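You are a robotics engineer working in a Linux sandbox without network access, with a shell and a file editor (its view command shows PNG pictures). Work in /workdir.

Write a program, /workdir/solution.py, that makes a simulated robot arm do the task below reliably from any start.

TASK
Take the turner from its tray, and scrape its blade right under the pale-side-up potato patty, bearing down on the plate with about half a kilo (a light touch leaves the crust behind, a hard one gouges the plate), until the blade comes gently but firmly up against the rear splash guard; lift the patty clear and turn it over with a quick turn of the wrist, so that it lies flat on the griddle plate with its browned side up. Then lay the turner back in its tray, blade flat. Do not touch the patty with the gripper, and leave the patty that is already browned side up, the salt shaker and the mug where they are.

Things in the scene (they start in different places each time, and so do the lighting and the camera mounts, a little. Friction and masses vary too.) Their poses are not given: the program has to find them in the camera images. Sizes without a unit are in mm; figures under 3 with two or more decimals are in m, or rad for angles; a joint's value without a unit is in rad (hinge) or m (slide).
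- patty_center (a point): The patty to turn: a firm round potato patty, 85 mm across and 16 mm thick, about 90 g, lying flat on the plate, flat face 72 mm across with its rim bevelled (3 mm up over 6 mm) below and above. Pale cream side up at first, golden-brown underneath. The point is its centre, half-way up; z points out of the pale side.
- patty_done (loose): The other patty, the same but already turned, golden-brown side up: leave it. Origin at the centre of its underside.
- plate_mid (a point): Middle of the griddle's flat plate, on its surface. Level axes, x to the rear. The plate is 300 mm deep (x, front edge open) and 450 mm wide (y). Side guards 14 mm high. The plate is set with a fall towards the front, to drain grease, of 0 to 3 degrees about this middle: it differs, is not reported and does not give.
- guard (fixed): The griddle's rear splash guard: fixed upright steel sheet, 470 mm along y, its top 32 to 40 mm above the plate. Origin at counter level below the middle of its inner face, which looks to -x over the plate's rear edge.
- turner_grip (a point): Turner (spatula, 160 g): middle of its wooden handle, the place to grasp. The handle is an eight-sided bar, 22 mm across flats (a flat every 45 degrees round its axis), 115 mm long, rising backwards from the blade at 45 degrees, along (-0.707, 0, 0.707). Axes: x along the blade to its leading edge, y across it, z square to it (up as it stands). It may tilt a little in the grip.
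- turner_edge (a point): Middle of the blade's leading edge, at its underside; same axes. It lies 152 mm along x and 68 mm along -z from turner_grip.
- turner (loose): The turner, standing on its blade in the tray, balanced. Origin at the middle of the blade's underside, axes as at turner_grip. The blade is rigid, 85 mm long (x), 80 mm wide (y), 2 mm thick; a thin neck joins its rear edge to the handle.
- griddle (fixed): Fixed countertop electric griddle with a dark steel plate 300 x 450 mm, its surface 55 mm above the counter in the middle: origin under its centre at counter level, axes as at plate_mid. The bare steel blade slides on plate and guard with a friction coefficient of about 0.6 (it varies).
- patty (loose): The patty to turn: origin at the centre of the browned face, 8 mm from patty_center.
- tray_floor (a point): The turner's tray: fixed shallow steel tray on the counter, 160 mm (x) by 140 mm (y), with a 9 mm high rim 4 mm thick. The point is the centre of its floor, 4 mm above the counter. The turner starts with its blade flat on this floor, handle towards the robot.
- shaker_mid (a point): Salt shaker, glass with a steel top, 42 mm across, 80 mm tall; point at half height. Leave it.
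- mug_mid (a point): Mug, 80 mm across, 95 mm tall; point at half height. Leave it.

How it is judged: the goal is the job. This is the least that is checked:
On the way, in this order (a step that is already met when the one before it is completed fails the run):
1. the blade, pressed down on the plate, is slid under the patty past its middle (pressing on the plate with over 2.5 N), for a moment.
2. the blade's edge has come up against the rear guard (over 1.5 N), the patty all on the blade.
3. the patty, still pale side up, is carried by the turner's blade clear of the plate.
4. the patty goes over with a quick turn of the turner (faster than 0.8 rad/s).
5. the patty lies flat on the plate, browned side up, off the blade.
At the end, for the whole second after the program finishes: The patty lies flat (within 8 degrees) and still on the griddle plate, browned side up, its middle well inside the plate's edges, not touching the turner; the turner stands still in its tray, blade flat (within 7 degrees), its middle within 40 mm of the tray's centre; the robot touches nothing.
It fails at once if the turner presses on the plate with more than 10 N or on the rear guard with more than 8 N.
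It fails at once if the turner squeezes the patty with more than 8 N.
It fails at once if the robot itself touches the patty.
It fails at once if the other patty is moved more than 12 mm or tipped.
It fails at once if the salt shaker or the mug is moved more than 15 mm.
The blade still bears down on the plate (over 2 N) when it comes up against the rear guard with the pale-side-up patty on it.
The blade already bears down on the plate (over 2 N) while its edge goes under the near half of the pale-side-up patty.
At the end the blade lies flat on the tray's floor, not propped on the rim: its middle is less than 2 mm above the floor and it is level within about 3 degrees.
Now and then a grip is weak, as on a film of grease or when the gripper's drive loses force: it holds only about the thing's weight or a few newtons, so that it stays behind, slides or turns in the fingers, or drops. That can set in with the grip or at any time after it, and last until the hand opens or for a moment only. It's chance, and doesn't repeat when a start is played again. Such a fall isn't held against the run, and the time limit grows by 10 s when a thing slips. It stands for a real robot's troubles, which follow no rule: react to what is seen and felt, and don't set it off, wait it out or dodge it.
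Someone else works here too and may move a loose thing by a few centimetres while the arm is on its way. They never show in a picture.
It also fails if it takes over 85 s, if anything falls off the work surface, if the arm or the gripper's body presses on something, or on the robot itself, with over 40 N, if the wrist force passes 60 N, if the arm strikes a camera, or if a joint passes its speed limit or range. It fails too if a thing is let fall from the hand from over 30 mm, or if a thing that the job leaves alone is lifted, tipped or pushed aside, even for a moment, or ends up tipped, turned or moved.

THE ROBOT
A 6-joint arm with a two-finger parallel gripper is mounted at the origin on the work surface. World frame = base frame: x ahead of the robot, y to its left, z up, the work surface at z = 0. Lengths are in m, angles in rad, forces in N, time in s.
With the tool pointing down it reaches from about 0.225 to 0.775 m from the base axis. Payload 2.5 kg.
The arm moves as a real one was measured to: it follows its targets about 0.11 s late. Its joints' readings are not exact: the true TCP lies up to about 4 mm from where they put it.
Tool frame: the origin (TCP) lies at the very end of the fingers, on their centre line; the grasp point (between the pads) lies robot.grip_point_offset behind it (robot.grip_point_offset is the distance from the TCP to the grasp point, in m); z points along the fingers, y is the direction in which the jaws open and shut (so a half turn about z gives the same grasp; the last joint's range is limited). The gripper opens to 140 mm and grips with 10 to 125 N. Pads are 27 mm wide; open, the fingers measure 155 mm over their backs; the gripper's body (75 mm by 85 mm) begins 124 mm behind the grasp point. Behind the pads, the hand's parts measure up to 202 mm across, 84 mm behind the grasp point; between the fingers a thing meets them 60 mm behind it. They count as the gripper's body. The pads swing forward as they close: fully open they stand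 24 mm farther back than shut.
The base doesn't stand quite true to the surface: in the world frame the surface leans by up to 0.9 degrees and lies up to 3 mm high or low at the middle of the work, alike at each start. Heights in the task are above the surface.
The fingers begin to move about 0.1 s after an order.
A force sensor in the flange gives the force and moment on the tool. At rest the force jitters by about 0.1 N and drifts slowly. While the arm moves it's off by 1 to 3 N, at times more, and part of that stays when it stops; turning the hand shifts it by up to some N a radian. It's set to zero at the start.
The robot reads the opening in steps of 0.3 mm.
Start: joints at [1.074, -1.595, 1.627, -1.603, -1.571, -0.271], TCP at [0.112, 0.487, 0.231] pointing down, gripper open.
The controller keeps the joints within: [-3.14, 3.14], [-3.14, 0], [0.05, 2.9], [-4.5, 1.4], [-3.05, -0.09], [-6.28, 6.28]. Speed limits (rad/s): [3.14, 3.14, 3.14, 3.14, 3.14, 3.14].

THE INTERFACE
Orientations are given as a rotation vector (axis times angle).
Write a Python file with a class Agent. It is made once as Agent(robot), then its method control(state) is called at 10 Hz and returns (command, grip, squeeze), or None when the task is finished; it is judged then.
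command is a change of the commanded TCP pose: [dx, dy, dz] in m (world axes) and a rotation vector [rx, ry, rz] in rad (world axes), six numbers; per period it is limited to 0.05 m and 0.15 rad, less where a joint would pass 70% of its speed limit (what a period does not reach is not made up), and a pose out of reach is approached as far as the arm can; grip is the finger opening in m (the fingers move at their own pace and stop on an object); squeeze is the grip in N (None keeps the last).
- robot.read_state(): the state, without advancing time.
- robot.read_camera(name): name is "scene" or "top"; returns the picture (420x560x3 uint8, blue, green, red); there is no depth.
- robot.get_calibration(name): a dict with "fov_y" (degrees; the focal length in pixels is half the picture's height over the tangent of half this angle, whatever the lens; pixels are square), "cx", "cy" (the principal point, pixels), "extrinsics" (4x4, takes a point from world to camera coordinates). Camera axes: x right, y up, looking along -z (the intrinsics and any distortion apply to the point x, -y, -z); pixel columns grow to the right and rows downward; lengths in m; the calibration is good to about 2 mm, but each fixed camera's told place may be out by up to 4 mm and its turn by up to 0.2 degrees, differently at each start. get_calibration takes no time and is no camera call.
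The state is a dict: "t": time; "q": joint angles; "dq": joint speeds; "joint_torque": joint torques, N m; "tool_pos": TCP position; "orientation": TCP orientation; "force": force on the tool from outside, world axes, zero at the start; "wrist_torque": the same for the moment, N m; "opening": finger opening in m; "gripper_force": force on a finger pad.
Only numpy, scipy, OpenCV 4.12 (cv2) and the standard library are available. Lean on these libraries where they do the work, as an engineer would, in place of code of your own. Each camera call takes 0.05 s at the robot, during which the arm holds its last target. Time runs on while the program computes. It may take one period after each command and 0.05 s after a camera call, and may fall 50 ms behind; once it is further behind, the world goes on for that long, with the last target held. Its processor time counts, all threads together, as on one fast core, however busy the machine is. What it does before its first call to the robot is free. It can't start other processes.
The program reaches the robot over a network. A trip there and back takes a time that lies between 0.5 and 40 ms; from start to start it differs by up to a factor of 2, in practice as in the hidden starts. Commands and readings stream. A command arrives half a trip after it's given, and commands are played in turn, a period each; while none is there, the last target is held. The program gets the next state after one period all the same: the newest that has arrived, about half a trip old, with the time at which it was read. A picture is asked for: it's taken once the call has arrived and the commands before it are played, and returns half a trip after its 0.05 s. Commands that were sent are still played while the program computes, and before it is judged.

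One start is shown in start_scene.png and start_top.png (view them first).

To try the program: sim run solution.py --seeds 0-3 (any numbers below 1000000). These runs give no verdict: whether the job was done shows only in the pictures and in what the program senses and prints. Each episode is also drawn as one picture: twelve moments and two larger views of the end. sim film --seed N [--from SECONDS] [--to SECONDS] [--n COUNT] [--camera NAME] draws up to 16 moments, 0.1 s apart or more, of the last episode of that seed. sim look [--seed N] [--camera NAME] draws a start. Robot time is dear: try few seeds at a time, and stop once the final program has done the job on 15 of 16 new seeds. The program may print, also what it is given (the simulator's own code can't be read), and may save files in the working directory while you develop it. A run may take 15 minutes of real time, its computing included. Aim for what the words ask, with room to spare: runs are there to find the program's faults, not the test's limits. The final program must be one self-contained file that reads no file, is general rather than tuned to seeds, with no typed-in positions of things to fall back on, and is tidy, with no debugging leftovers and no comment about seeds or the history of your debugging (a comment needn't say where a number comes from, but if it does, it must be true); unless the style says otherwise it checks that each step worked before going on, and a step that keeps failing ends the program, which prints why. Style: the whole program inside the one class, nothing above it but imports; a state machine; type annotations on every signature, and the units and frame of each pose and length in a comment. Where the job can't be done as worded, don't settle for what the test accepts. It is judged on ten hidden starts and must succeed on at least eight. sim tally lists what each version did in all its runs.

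View /workdir/start_scene.png

View /workdir/start_top.png

```bash
cd /workdir; ls -la; sim --help; sim run --help; sim film --help; sim look --help; nproc; python3 --version
```

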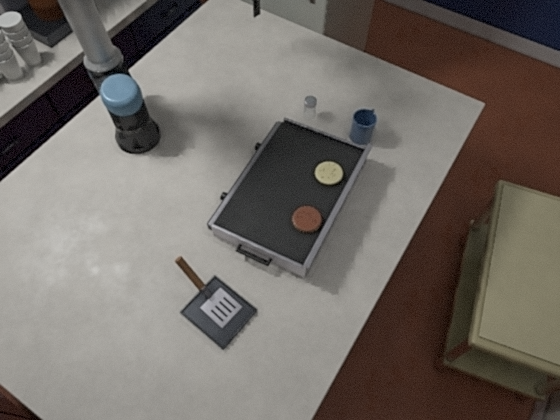

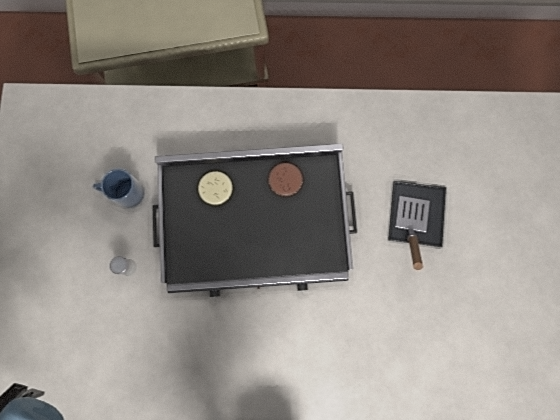

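```text
total 640
drwxr-xr-x  3 agent agent   4096 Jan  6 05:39 .
drwxr-xr-x 23 root  root    4096 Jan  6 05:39 ..
drwxr-xr-x  2 agent agent   4096 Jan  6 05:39 pics
-rw-r--r--  1 agent agent 340516 Jan  1  1970 start_scene.png
-rw-r--r--  1 agent agent 297832 Jan  1  1970 start_top.png
usage: sim [-h] {run,look,film,tally} ...

positional arguments:
  {run,look,film,tally}

options:
  -h, --help            show this help message and exit
usage: sim run [-h] [--seeds SEEDS] [--film] program

positional arguments:
  program

options:
  -h, --help     show this help message and exit
  --seeds SEEDS
  --film
usage: sim film [-h] [--seed SEED] [--from START] [--to STOP] [--n N]
                [--camera CAMERA]

options:
  -h, --help       show this help message and exit
  --seed SEED
  --from START
  --to STOP
  --n N
  --camera CAMERA
usage: sim look [-h] [--seed SEED] [--camera CAMERA]

options:
  -h, --help       show this help message and exit
  --seed SEED
  --camera CAMERA
4
Python 3.13.15
```

```bash
cd /workdir; mkdir -p d; cat > grab.py <<'E'
import numpy as np, cv2, pickle, os, glob
class Agent:
    def __init__(s, robot):
        s.r=robot
        print([a for a in dir(robot) if not a.startswith('_')], robot.grip_point_offset)
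    def control(s, st):
        n=len(glob.glob('/workdir/d/g*.pkl'))
        d={c:([s.r.read_camera(c) for i in range(4)], s.r.get_calibration(c)) for c in ('scene','top')}
        d['st']=st
        import hashlib
        h=hashlib.md5(d['top'][0][0].tobytes()).hexdigest()[:6]
        print(h); 
        pickle.dump(d,open(f'd/g_{h}.pkl','wb'))
        if n==0: print(st, d['scene'][1], d['top'][1])
        return None
E
sim run grab.py --seeds 0-7; ls d pics; sim tally
```

```text
seed 0: ran (1.87 s)
  peaks (forces smoothed over 0.04 s; joint_speed as a share of its limit): {'wrist_N': 0.02, 'joint_speed': 0.0}
  printed:
    ['IKError', 'get_calibration', 'grip_point_offset', 'read_camera', 'read_state'] 0.0188
    3e32c0
    {'t': 0.0, 'q': array([ 1.0737  , -1.5945  ,  1.6272  , -1.6035  , -1.5708  , -0.271308]), 'dq': array([ 6.05077463e-04, -5.55973981e-05,  7.14093210e-05, -1.10361207e-03,
           -1.51822523e-05, -1.32159719e-04]), 'joint_torque': array([ 4.36097939e-02, -2.20385277e+01, -2.37421705e+01, -2.67128403e+00,
            1.12230448e-02,  2.60467690e-03]), 'tool_pos': array([0.1119387 , 0.48731733, 0.23119886]), 'orientation': array([2.45755413e+00, 1.95704365e+00, 7.56493712e-06]), 'force': array([0., 0., 0.]), 'wrist_torque': array([-4.73592192e-05, -6.66359344e-04,  4.03087697e-04]), 'gripper_force': 0.0, 'opening': 0.140007} {'fov_y': 49.233687839688336, 'cx': 279.33575519030086, 'cy': 207.62748401562416, 'extrinsics': array([[ 0.87889003,  0.47701885, -0.00230952, -0.52598081],
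           [-0.41505426,  0.76709092,  0.4891845 ,  0.20579746],
           [ 0.23512184, -0.42898081,  0.87217727, -1.57271718],
           [ 0.        ,  0.        ,  0.        ,  1.        ]])} {'fov_y': 49.27648312281648, 'cx': 279.07393425298153, 'cy': 208.61384191366096, 'extrinsics': array([[-0.02480742, -0.99966564,  0.00729383,  0.00977659],
           [ 0.97869053, -0.02279795,  0.20407132, -0.6074037 ],
           [-0.2038368 ,  0.01220089,  0.97892885, -1.08979737],
           [ 0.        ,  0.        ,  0.        ,  1.        ]])}
seed 1: ran (1.82 s)
  peaks (forces smoothed over 0.04 s; joint_speed as a share of its limit): {'wrist_N': 0.02, 'joint_speed': 0.0}
  printed:
    ['IKError', 'get_calibration', 'grip_point_offset', 'read_camera', 'read_state'] 0.0188
    79b294
    {'t': 0.0, 'q': array([ 1.0737  , -1.5945  ,  1.6272  , -1.6035  , -1.5708  , -0.271296]), 'dq': array([ 0.00019443,  0.00023388,  0.00015899, -0.00088118,  0.00112751,
            0.00038598]), 'joint_torque': array([ 4.50342915e-02, -2.20471416e+01, -2.37389193e+01, -2.67030849e+00,
            1.84819676e-02,  6.09430648e-03]), 'tool_pos': array([0.1119387 , 0.48731733, 0.23119886]), 'orientation': array([2.45756588e+00, 1.95702890e+00, 7.56495547e-06]), 'force': array([0., 0., 0.]), 'wrist_torque': array([0.00772348, 0.00514869, 0.00291029]), 'gripper_force': 0.0, 'opening': 0.140007} {'fov_y': 49.233687839688336, 'cx': 279.33575519030086, 'cy': 207.62748401562416, 'extrinsics': array([[ 0.88391265,  0.46764927,  0.00160596, -0.53160545],
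           [-0.40161352,  0.75732891,  0.51493641,  0.19253042],
           [ 0.2395934 , -0.45580378,  0.85722688, -1.55550852],
           [ 0.        ,  0.        ,  0.        ,  1.        ]])} {'fov_y': 49.27648312281648, 'cx': 279.07393425298153, 'cy': 208.61384191366096, 'extrinsics': array([[-0.04122662, -0.99914708,  0.0023395 ,  0.03078484],
           [ 0.97670424, -0.03980685,  0.21086545, -0.60348454],
           [-0.21059247,  0.01097827,  0.9775123 , -1.11170096],
           [ 0.        ,  0.        ,  0.        ,  1.        ]])}
seed 2: ran (1.84 s)
  peaks (forces smoothed over 0.04 s; joint_speed as a share of its limit): {'wrist_N': 0.02, 'joint_speed': 0.0}
  printed:
    ['IKError', 'get_calibration', 'grip_point_offset', 'read_camera', 'read_state'] 0.0188
    49b3da
    {'t': 0.0, 'q': array([ 1.0737  , -1.5945  ,  1.6272  , -1.6035  , -1.5708  , -0.271296]), 'dq': array([ 0.00012038, -0.00013688,  0.0010437 , -0.00064222,  0.00083977,
           -0.0005688 ]), 'joint_torque': array([ 4.36333922e-02, -2.20529320e+01, -2.37424272e+01, -2.67141499e+00,
            1.18190997e-02, -4.75472994e-03]), 'tool_pos': array([0.1119387 , 0.48731733, 0.23119886]), 'orientation': array([2.45756588e+00, 1.95702890e+00, 7.56495547e-06]), 'force': array([0., 0., 0.]), 'wrist_torque': array([-0.00011856,  0.00112205,  0.00084613]), 'gripper_force': 0.0, 'opening': 0.140007} {'fov_y': 49.233687839688336, 'cx': 279.33575519030086, 'cy': 207.62748401562416, 'extrinsics': array([[ 0.88011593,  0.47448512, -0.01611902, -0.5310736 ],
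           [-0.40833985,  0.77387068,  0.48413092,  0.21979601],
           [ 0.24218695, -0.41950929,  0.87484709, -1.56781429],
           [ 0.        ,  0.        ,  0.        ,  1.        ]])} {'fov_y': 49.27648312281648, 'cx': 279.07393425298153, 'cy': 208.61384191366096, 'extrinsics': array([[-0.11119449, -0.99372578,  0.01203607,  0.0622275 ],
           [ 0.97232673, -0.10628009,  0.20805112, -0.60556691],
           [-0.20546657,  0.03483713,  0.9780439 , -1.11768865],
           [ 0.        ,  0.        ,  0.        ,  1.        ]])}
seed 3: ran (1.82 s)
  peaks (forces smoothed over 0.04 s; joint_speed as a share of its limit): {'wrist_N': 0.02, 'joint_speed': 0.0}
  printed:
    ['IKError', 'get_calibration', 'grip_point_offset', 'read_camera', 'read_state'] 0.0188
    d9b34a
    {'t': 0.0, 'q': array([ 1.0737  , -1.5945  ,  1.6272  , -1.6035  , -1.5708  , -0.271296]), 'dq': array([ 2.25894945e-05,  4.25896000e-04,  7.31065412e-04, -5.24009059e-04,
            3.62648080e-04, -4.29350264e-04]), 'joint_torque': array([ 3.81354111e-02, -2.20626604e+01, -2.37439071e+01, -2.66404529e+00,
            1.49189104e-02, -9.64925517e-04]), 'tool_pos': array([0.1119387 , 0.48731733, 0.23119886]), 'orientation': array([2.45756588e+00, 1.95702890e+00, 7.56495547e-06]), 'force': array([0., 0., 0.]), 'wrist_torque': array([-0.00608027,  0.00095234,  0.00463514]), 'gripper_force': 0.0, 'opening': 0.140007} {'fov_y': 49.233687839688336, 'cx': 279.33575519030086, 'cy': 207.62748401562416, 'extrinsics': array([[ 0.8762098 ,  0.4819065 , -0.00474428, -0.52837594],
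           [-0.41780364,  0.76448994,  0.49091266,  0.22649882],
           [ 0.24020095, -0.42816031,  0.87119587, -1.5754634 ],
           [ 0.        ,  0.        ,  0.        ,  1.        ]])} {'fov_y': 49.27648312281648, 'cx': 279.07393425298153, 'cy': 208.61384191366096, 'extrinsics': array([[ 0.02301035, -0.99973292,  0.00214546,  0.00891268],
           [ 0.98388724,  0.02302613,  0.17730116, -0.59063205],
           [-0.1773032 , -0.00196887,  0.98415431, -1.13090807],
           [ 0.        ,  0.        ,  0.        ,  1.        ]])}
seed 4: ran (1.86 s)
  peaks (forces smoothed over 0.04 s; joint_speed as a share of its limit): {'wrist_N': 0.02, 'joint_speed': 0.0}
  printed:
    ['IKError', 'get_calibration', 'grip_point_offset', 'read_camera', 'read_state'] 0.0188
    eb82e4
seed 5: ran (1.82 s)
  peaks (forces smoothed over 0.04 s; joint_speed as a share of its limit): {'wrist_N': 0.02, 'joint_speed': 0.0}
  printed:
    ['IKError', 'get_calibration', 'grip_point_offset', 'read_camera', 'read_state'] 0.0188
    b6de7a
seed 6: ran (1.9 s)
  peaks (forces smoothed over 0.04 s; joint_speed as a share of its limit): {'wrist_N': 0.02, 'joint_speed': 0.0}
  printed:
    ['IKError', 'get_calibration', 'grip_point_offset', 'read_camera', 'read_state'] 0.0188
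    603555
seed 7: ran (1.82 s)
  peaks (forces smoothed over 0.04 s; joint_speed as a share of its limit): {'wrist_N': 0.02, 'joint_speed': 0.0}
  printed:
    ['IKError', 'get_calibration', 'grip_point_offset', 'read_camera', 'read_state'] 0.0188
    b91b5c
8 run
d:
g_3e32c0.pkl
g_49b3da.pkl
g_603555.pkl
g_79b294.pkl
g_b6de7a.pkl
g_b91b5c.pkl
g_d9b34a.pkl
g_eb82e4.pkl

pics:
version 1, grab.py: 8 runs, on seeds 0-7; peak wrist force 0 N, highest fall 0 mm, largest shift of a thing to be left alone 0 mm
The program as it stands hasn't run.
```

```bash
cd /workdir/d; i=0; for h in 3e32c0 79b294 49b3da d9b34a eb82e4 b6de7a 603555 b91b5c; do mv g_$h.pkl s$i.pkl; i=$((i+1)); done; cd ..; python3 -c "
import pickle,numpy as np,cv2
D=[pickle.load(open(f'd/s{i}.pkl','rb')) for i in range(8)]
for c,sl in (('top',np.s_[90:330,40:520]),('scene',np.s_[60:380,100:480])):
  I=[cv2.resize(np.mean(d[c][0],0).astype('uint8')[sl],None,fx=2 if c=='top' else 1.3,fy=2 if c=='top' else 1.3,interpolation=cv2.INTER_CUBIC) for d in D]
  n=2 if c=='top' else 4
  cv2.imwrite(f'd/all_{c}.png',np.vstack([np.hstack(I[i:i+n]) for i in range(0,8,n)]))
for d in D:
  print([np.linalg.inv(d[c][1]['extrinsics'])[:3,3] for c in ('top','scene')], np.std(np.array(d['top'][0],float),0).mean(), d['top'][1].keys())
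"
```

View /workdir/d/all_top.png

View /workdir/d/all_scene.png

```text
[array([0.37256197, 0.00922226, 1.19071646]), array([ 0.91747656, -0.58162809,  1.26980048])] 1.6809482729984746 dict_keys(['fov_y', 'cx', 'cy', 'extrinsics'])
[array([0.35657921, 0.01894031, 1.21388338]), array([ 0.91990518, -0.60621061,  1.23513652])] 1.666929627589101 dict_keys(['fov_y', 'cx', 'cy', 'extrinsics'])
[array([0.3660806 , 0.03641444, 1.21838846]), array([ 0.93686196, -0.57581984,  1.25662734])] 1.7183276264977072 dict_keys(['fov_y', 'cx', 'cy', 'extrinsics'])
[array([0.38039663, 0.02028365, 1.21768867]), array([ 0.93602802, -0.59307918,  1.25883931])] 1.7361031676792837 dict_keys(['fov_y', 'cx', 'cy', 'extrinsics'])
[array([0.35871189, 0.00692226, 1.21594672]), array([ 0.93291519, -0.56749842,  1.25695527])] 1.7105252650816494 dict_keys(['fov_y', 'cx', 'cy', 'extrinsics'])
[array([0.36733678, 0.03074319, 1.20384346]), array([ 0.92299303, -0.59592601,  1.25816344])] 1.7765676729688065 dict_keys(['fov_y', 'cx', 'cy', 'extrinsics'])
[array([0.39509259, 0.00430255, 1.20507479]), array([ 0.91896646, -0.59090401,  1.26318599])] 1.764985318007958 dict_keys(['fov_y', 'cx', 'cy', 'extrinsics'])
[array([0.35622416, 0.01097499, 1.19619801]), array([ 0.91043511, -0.59907546,  1.23332249])] 1.7239763868009903 dict_keys(['fov_y', 'cx', 'cy', 'extrinsics'])
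```

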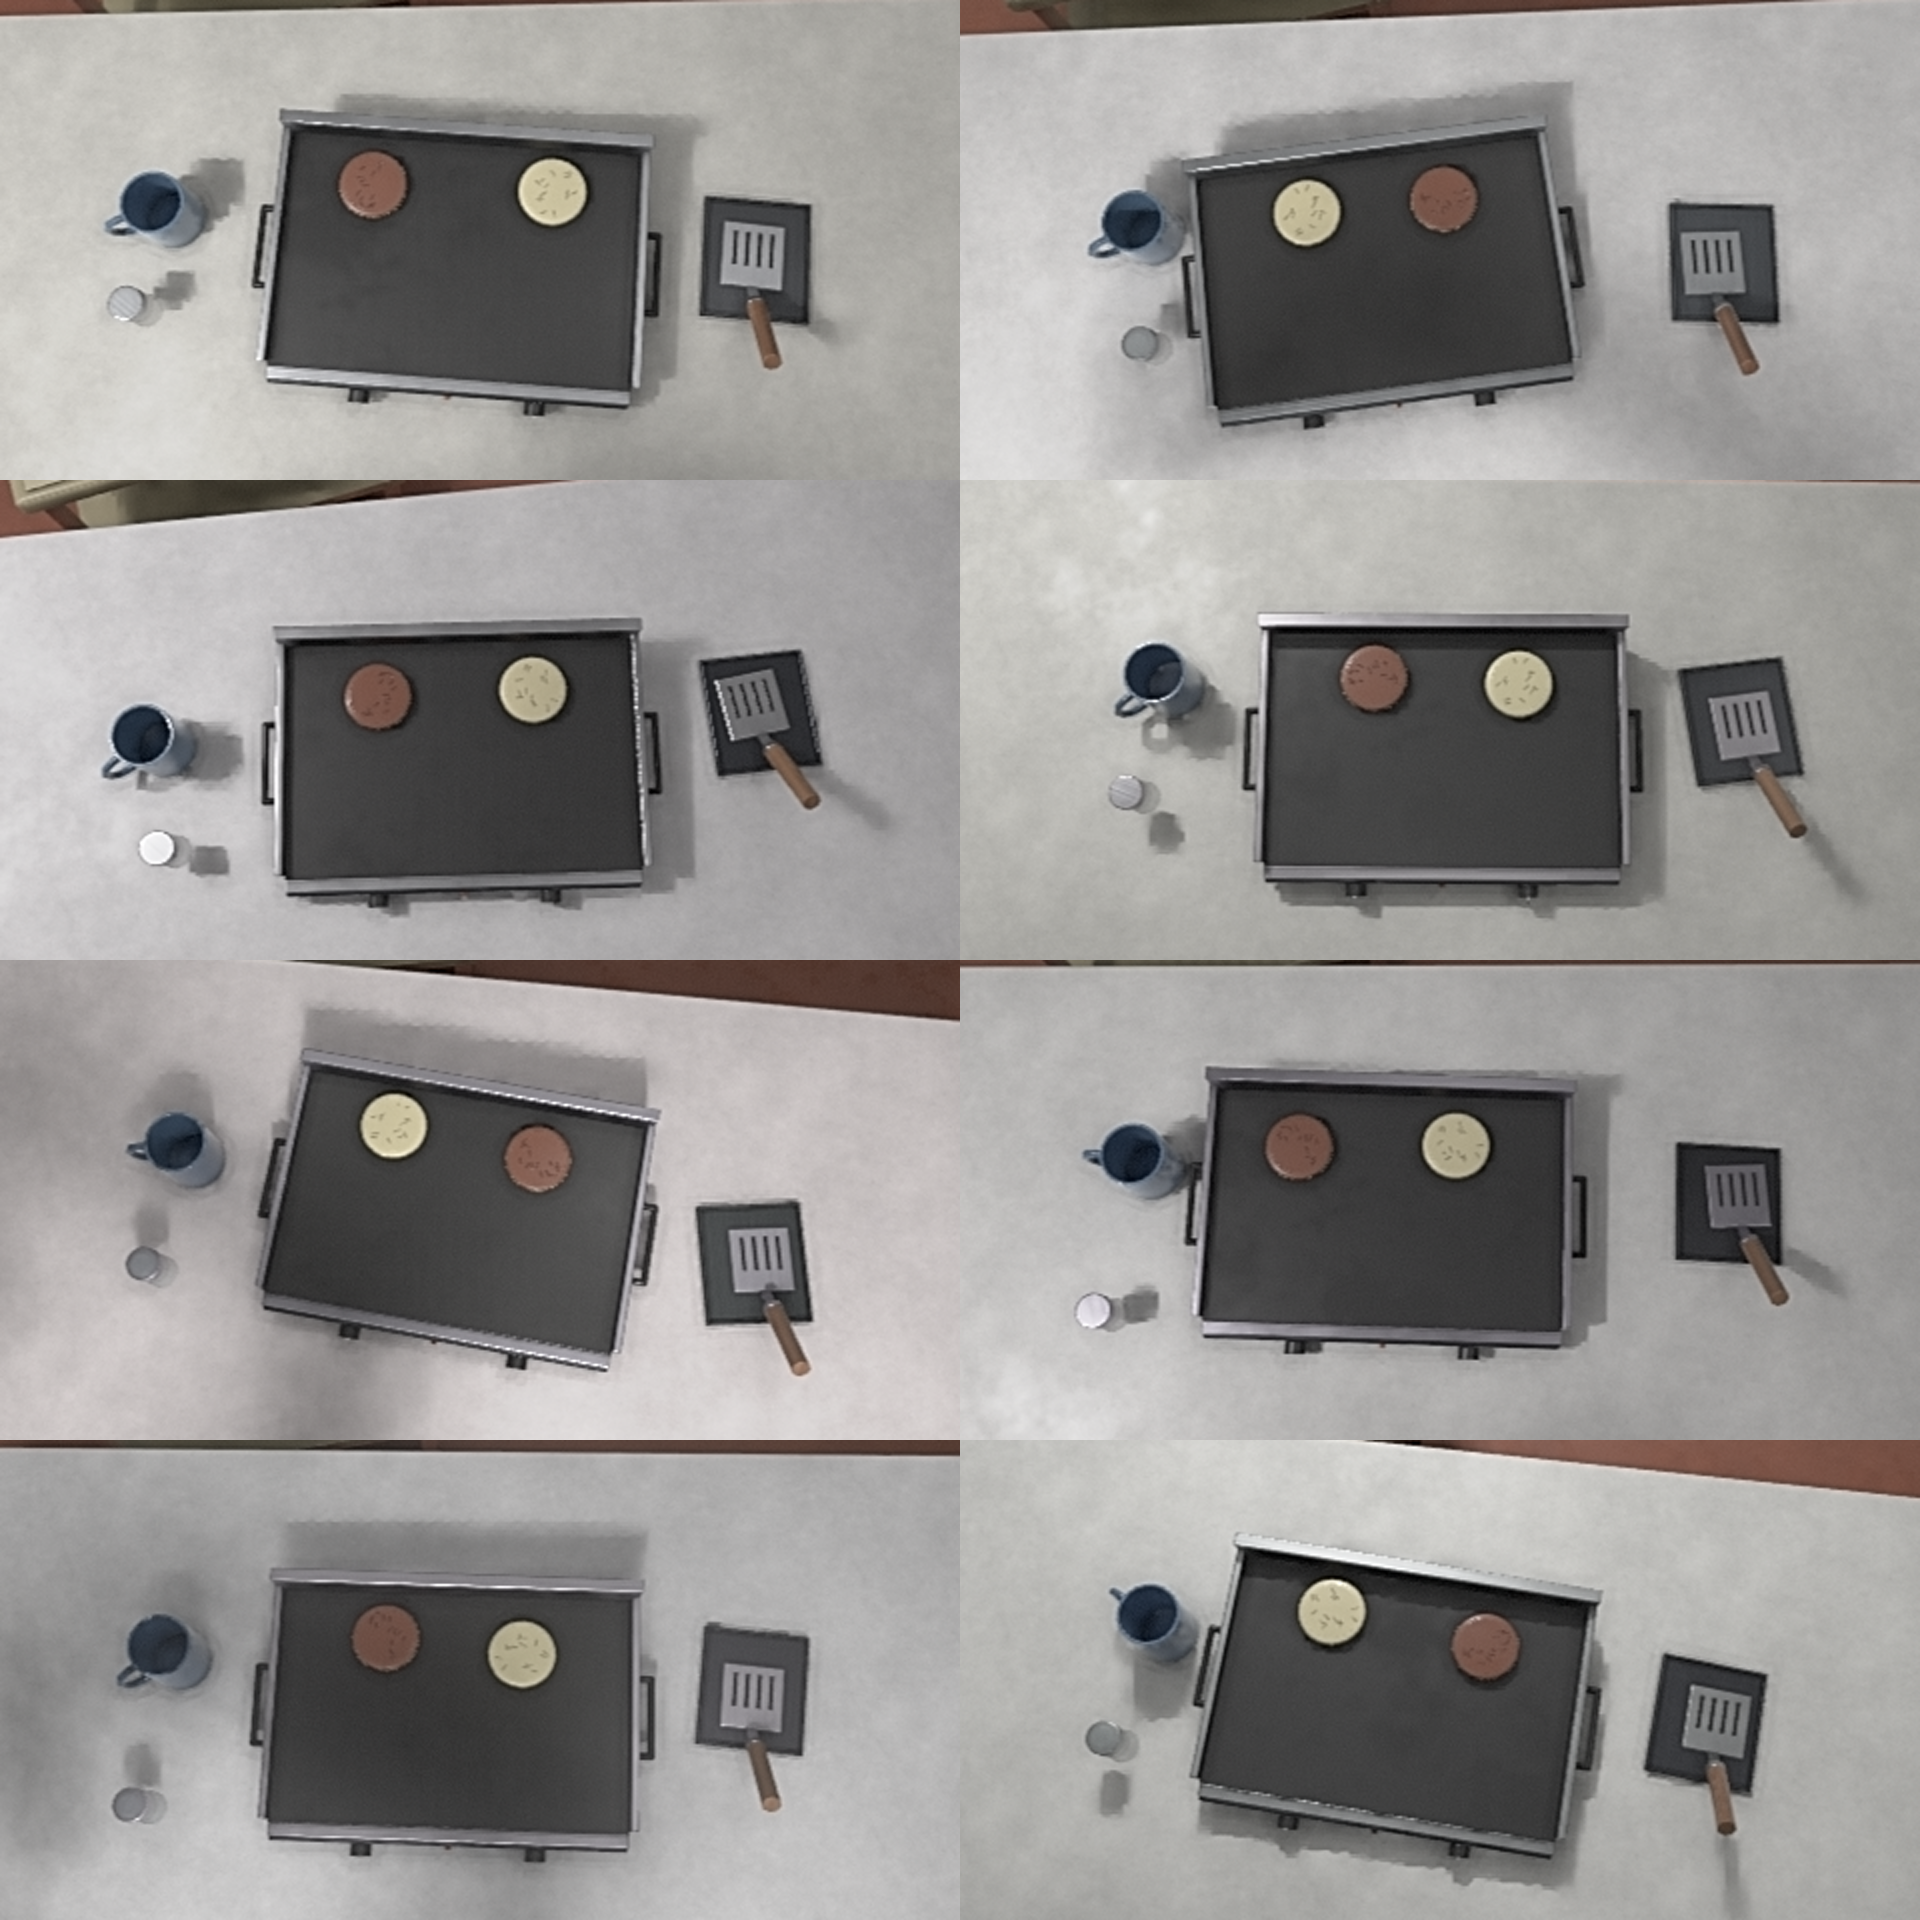

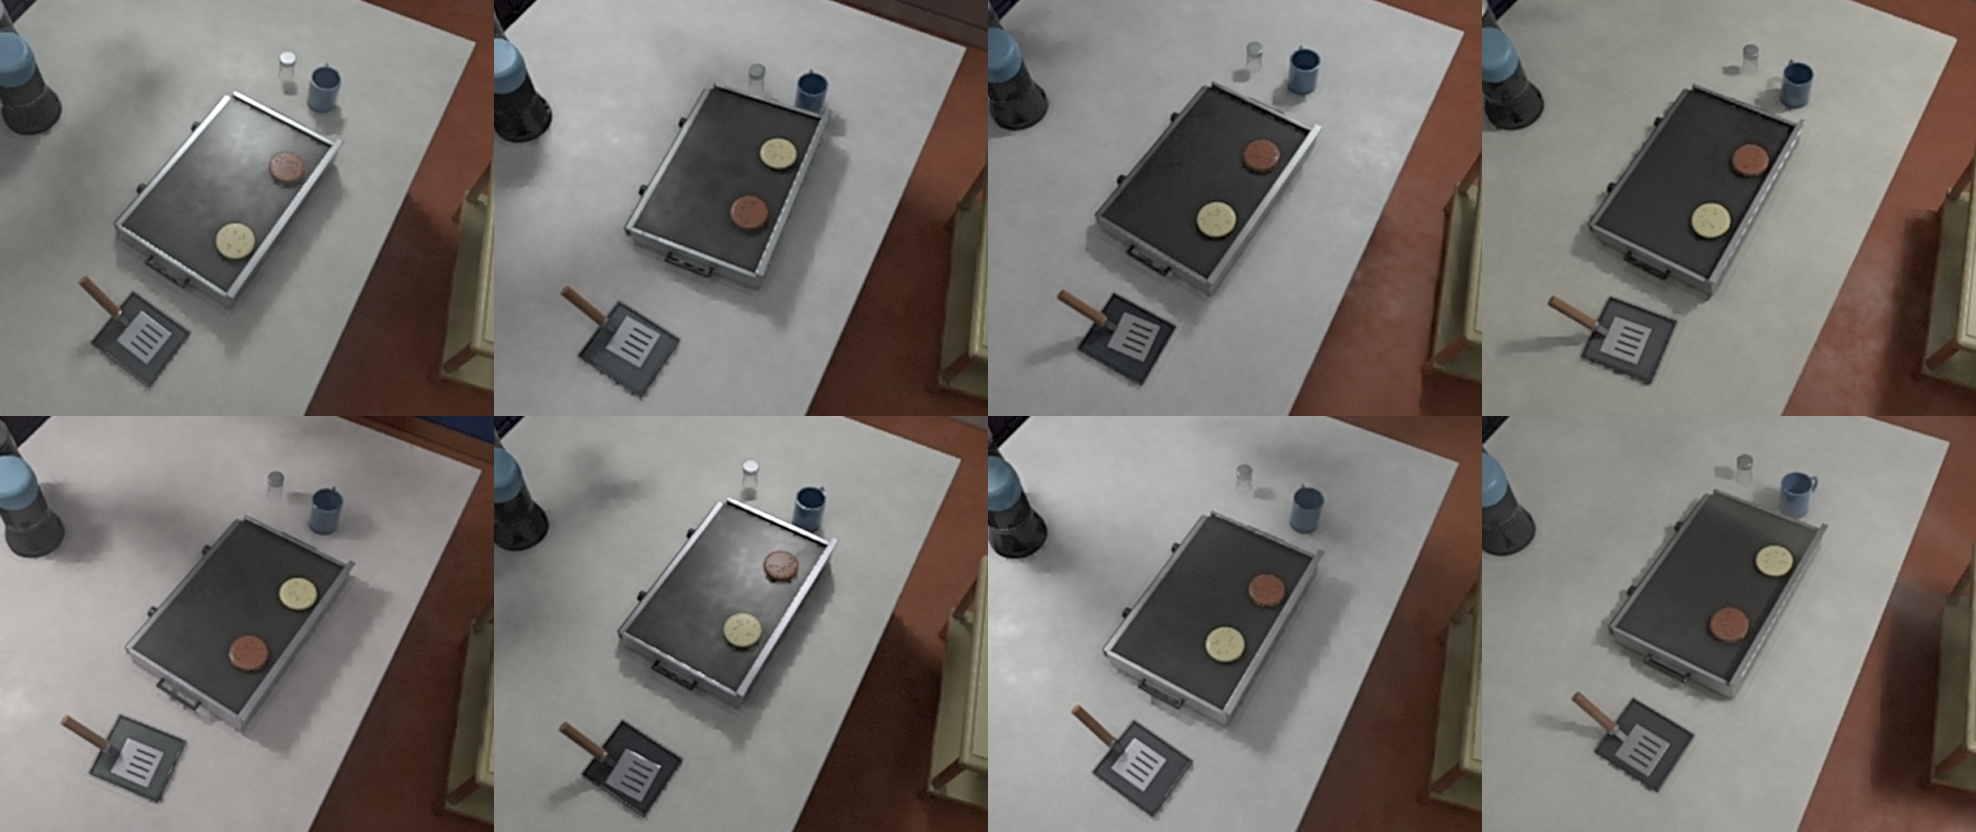

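```bash
cd /workdir; cat > util.py <<'E'
import pickle,numpy as np,cv2
def proj(cal,P):
    E=cal['extrinsics'];f=210/np.tan(np.radians(cal['fov_y'])/2)
    c=np.asarray(P)@E[:3,:3].T+E[:3,3]
    return np.stack([cal['cx']+f*c[...,0]/-c[...,2],cal['cy']+f*c[...,1]/c[...,2]],-1)
def rect(img,cal,z,x0,x1,y0,y1,s=.001):
    X,Y=np.meshgrid(np.arange(x1,x0,-s),np.arange(y1,y0,-s),indexing='ij')
    uv=proj(cal,np.stack([X,Y,X*0+z],-1)).astype('f4')
    return cv2.remap(img,uv[...,0],uv[...,1],cv2.INTER_CUBIC)
def load(i): return pickle.load(open(f'd/s{i}.pkl','rb'))
E
python3 -c "
from util import *
o=[]
for i in (0,7):
  d=load(i)
  o.append(np.hstack([rect(np.mean(d[c][0],0).astype('uint8'),d[c][1],.055,.3,.8,-.5,.5) for c in ('top','scene')]))
  o.append(np.hstack([rect(np.mean(load(j)[c][0],0).astype('uint8'),load(j)[c][1],.006,.35,.7,-.6,-.25,.0007)[:500,:500] for j in (i,(i+2)%8+1) for c in ('top','scene')]))
cv2.imwrite('d/r.png',np.vstack(o))
"
```

View /workdir/d/r.png

```bash
cd /workdir; ls pics; sim look --seed 0 --camera foo; sim film --seed 0 --n 2; ls pics
```

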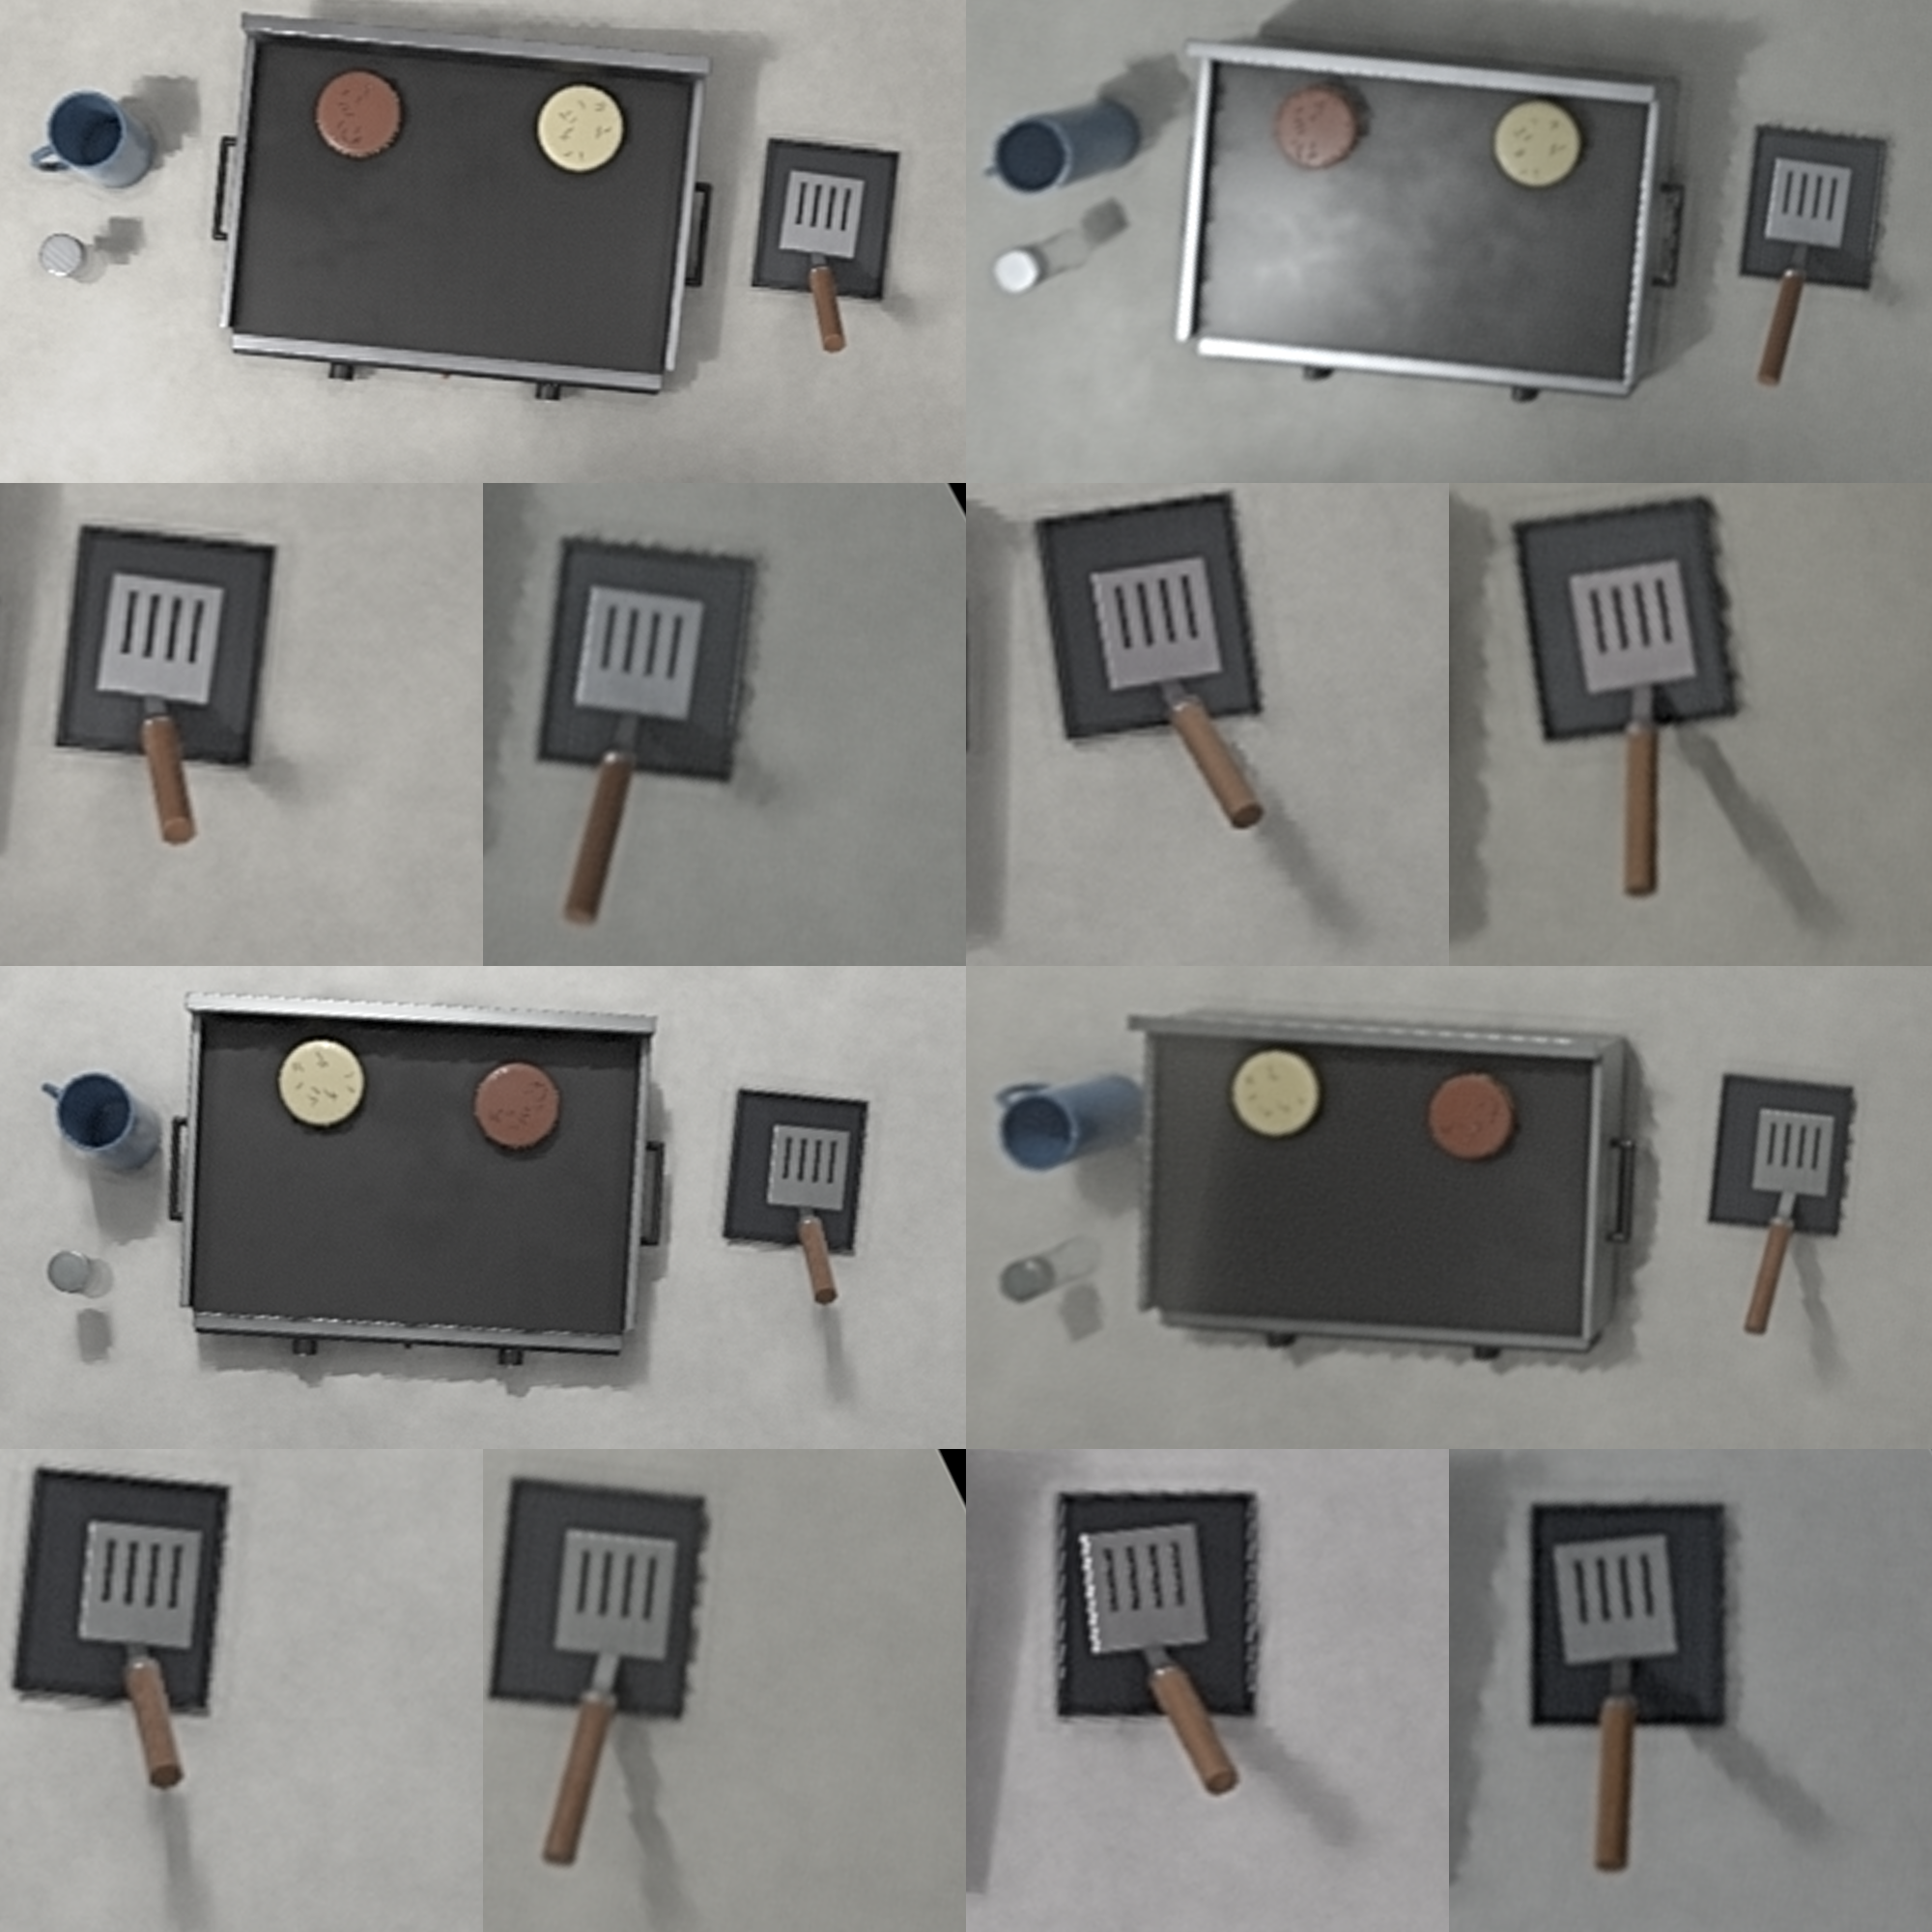

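```text
picture: /workdir/pics/part_0_0.png
part_0_0.png
refused: cameras: scene, top
```

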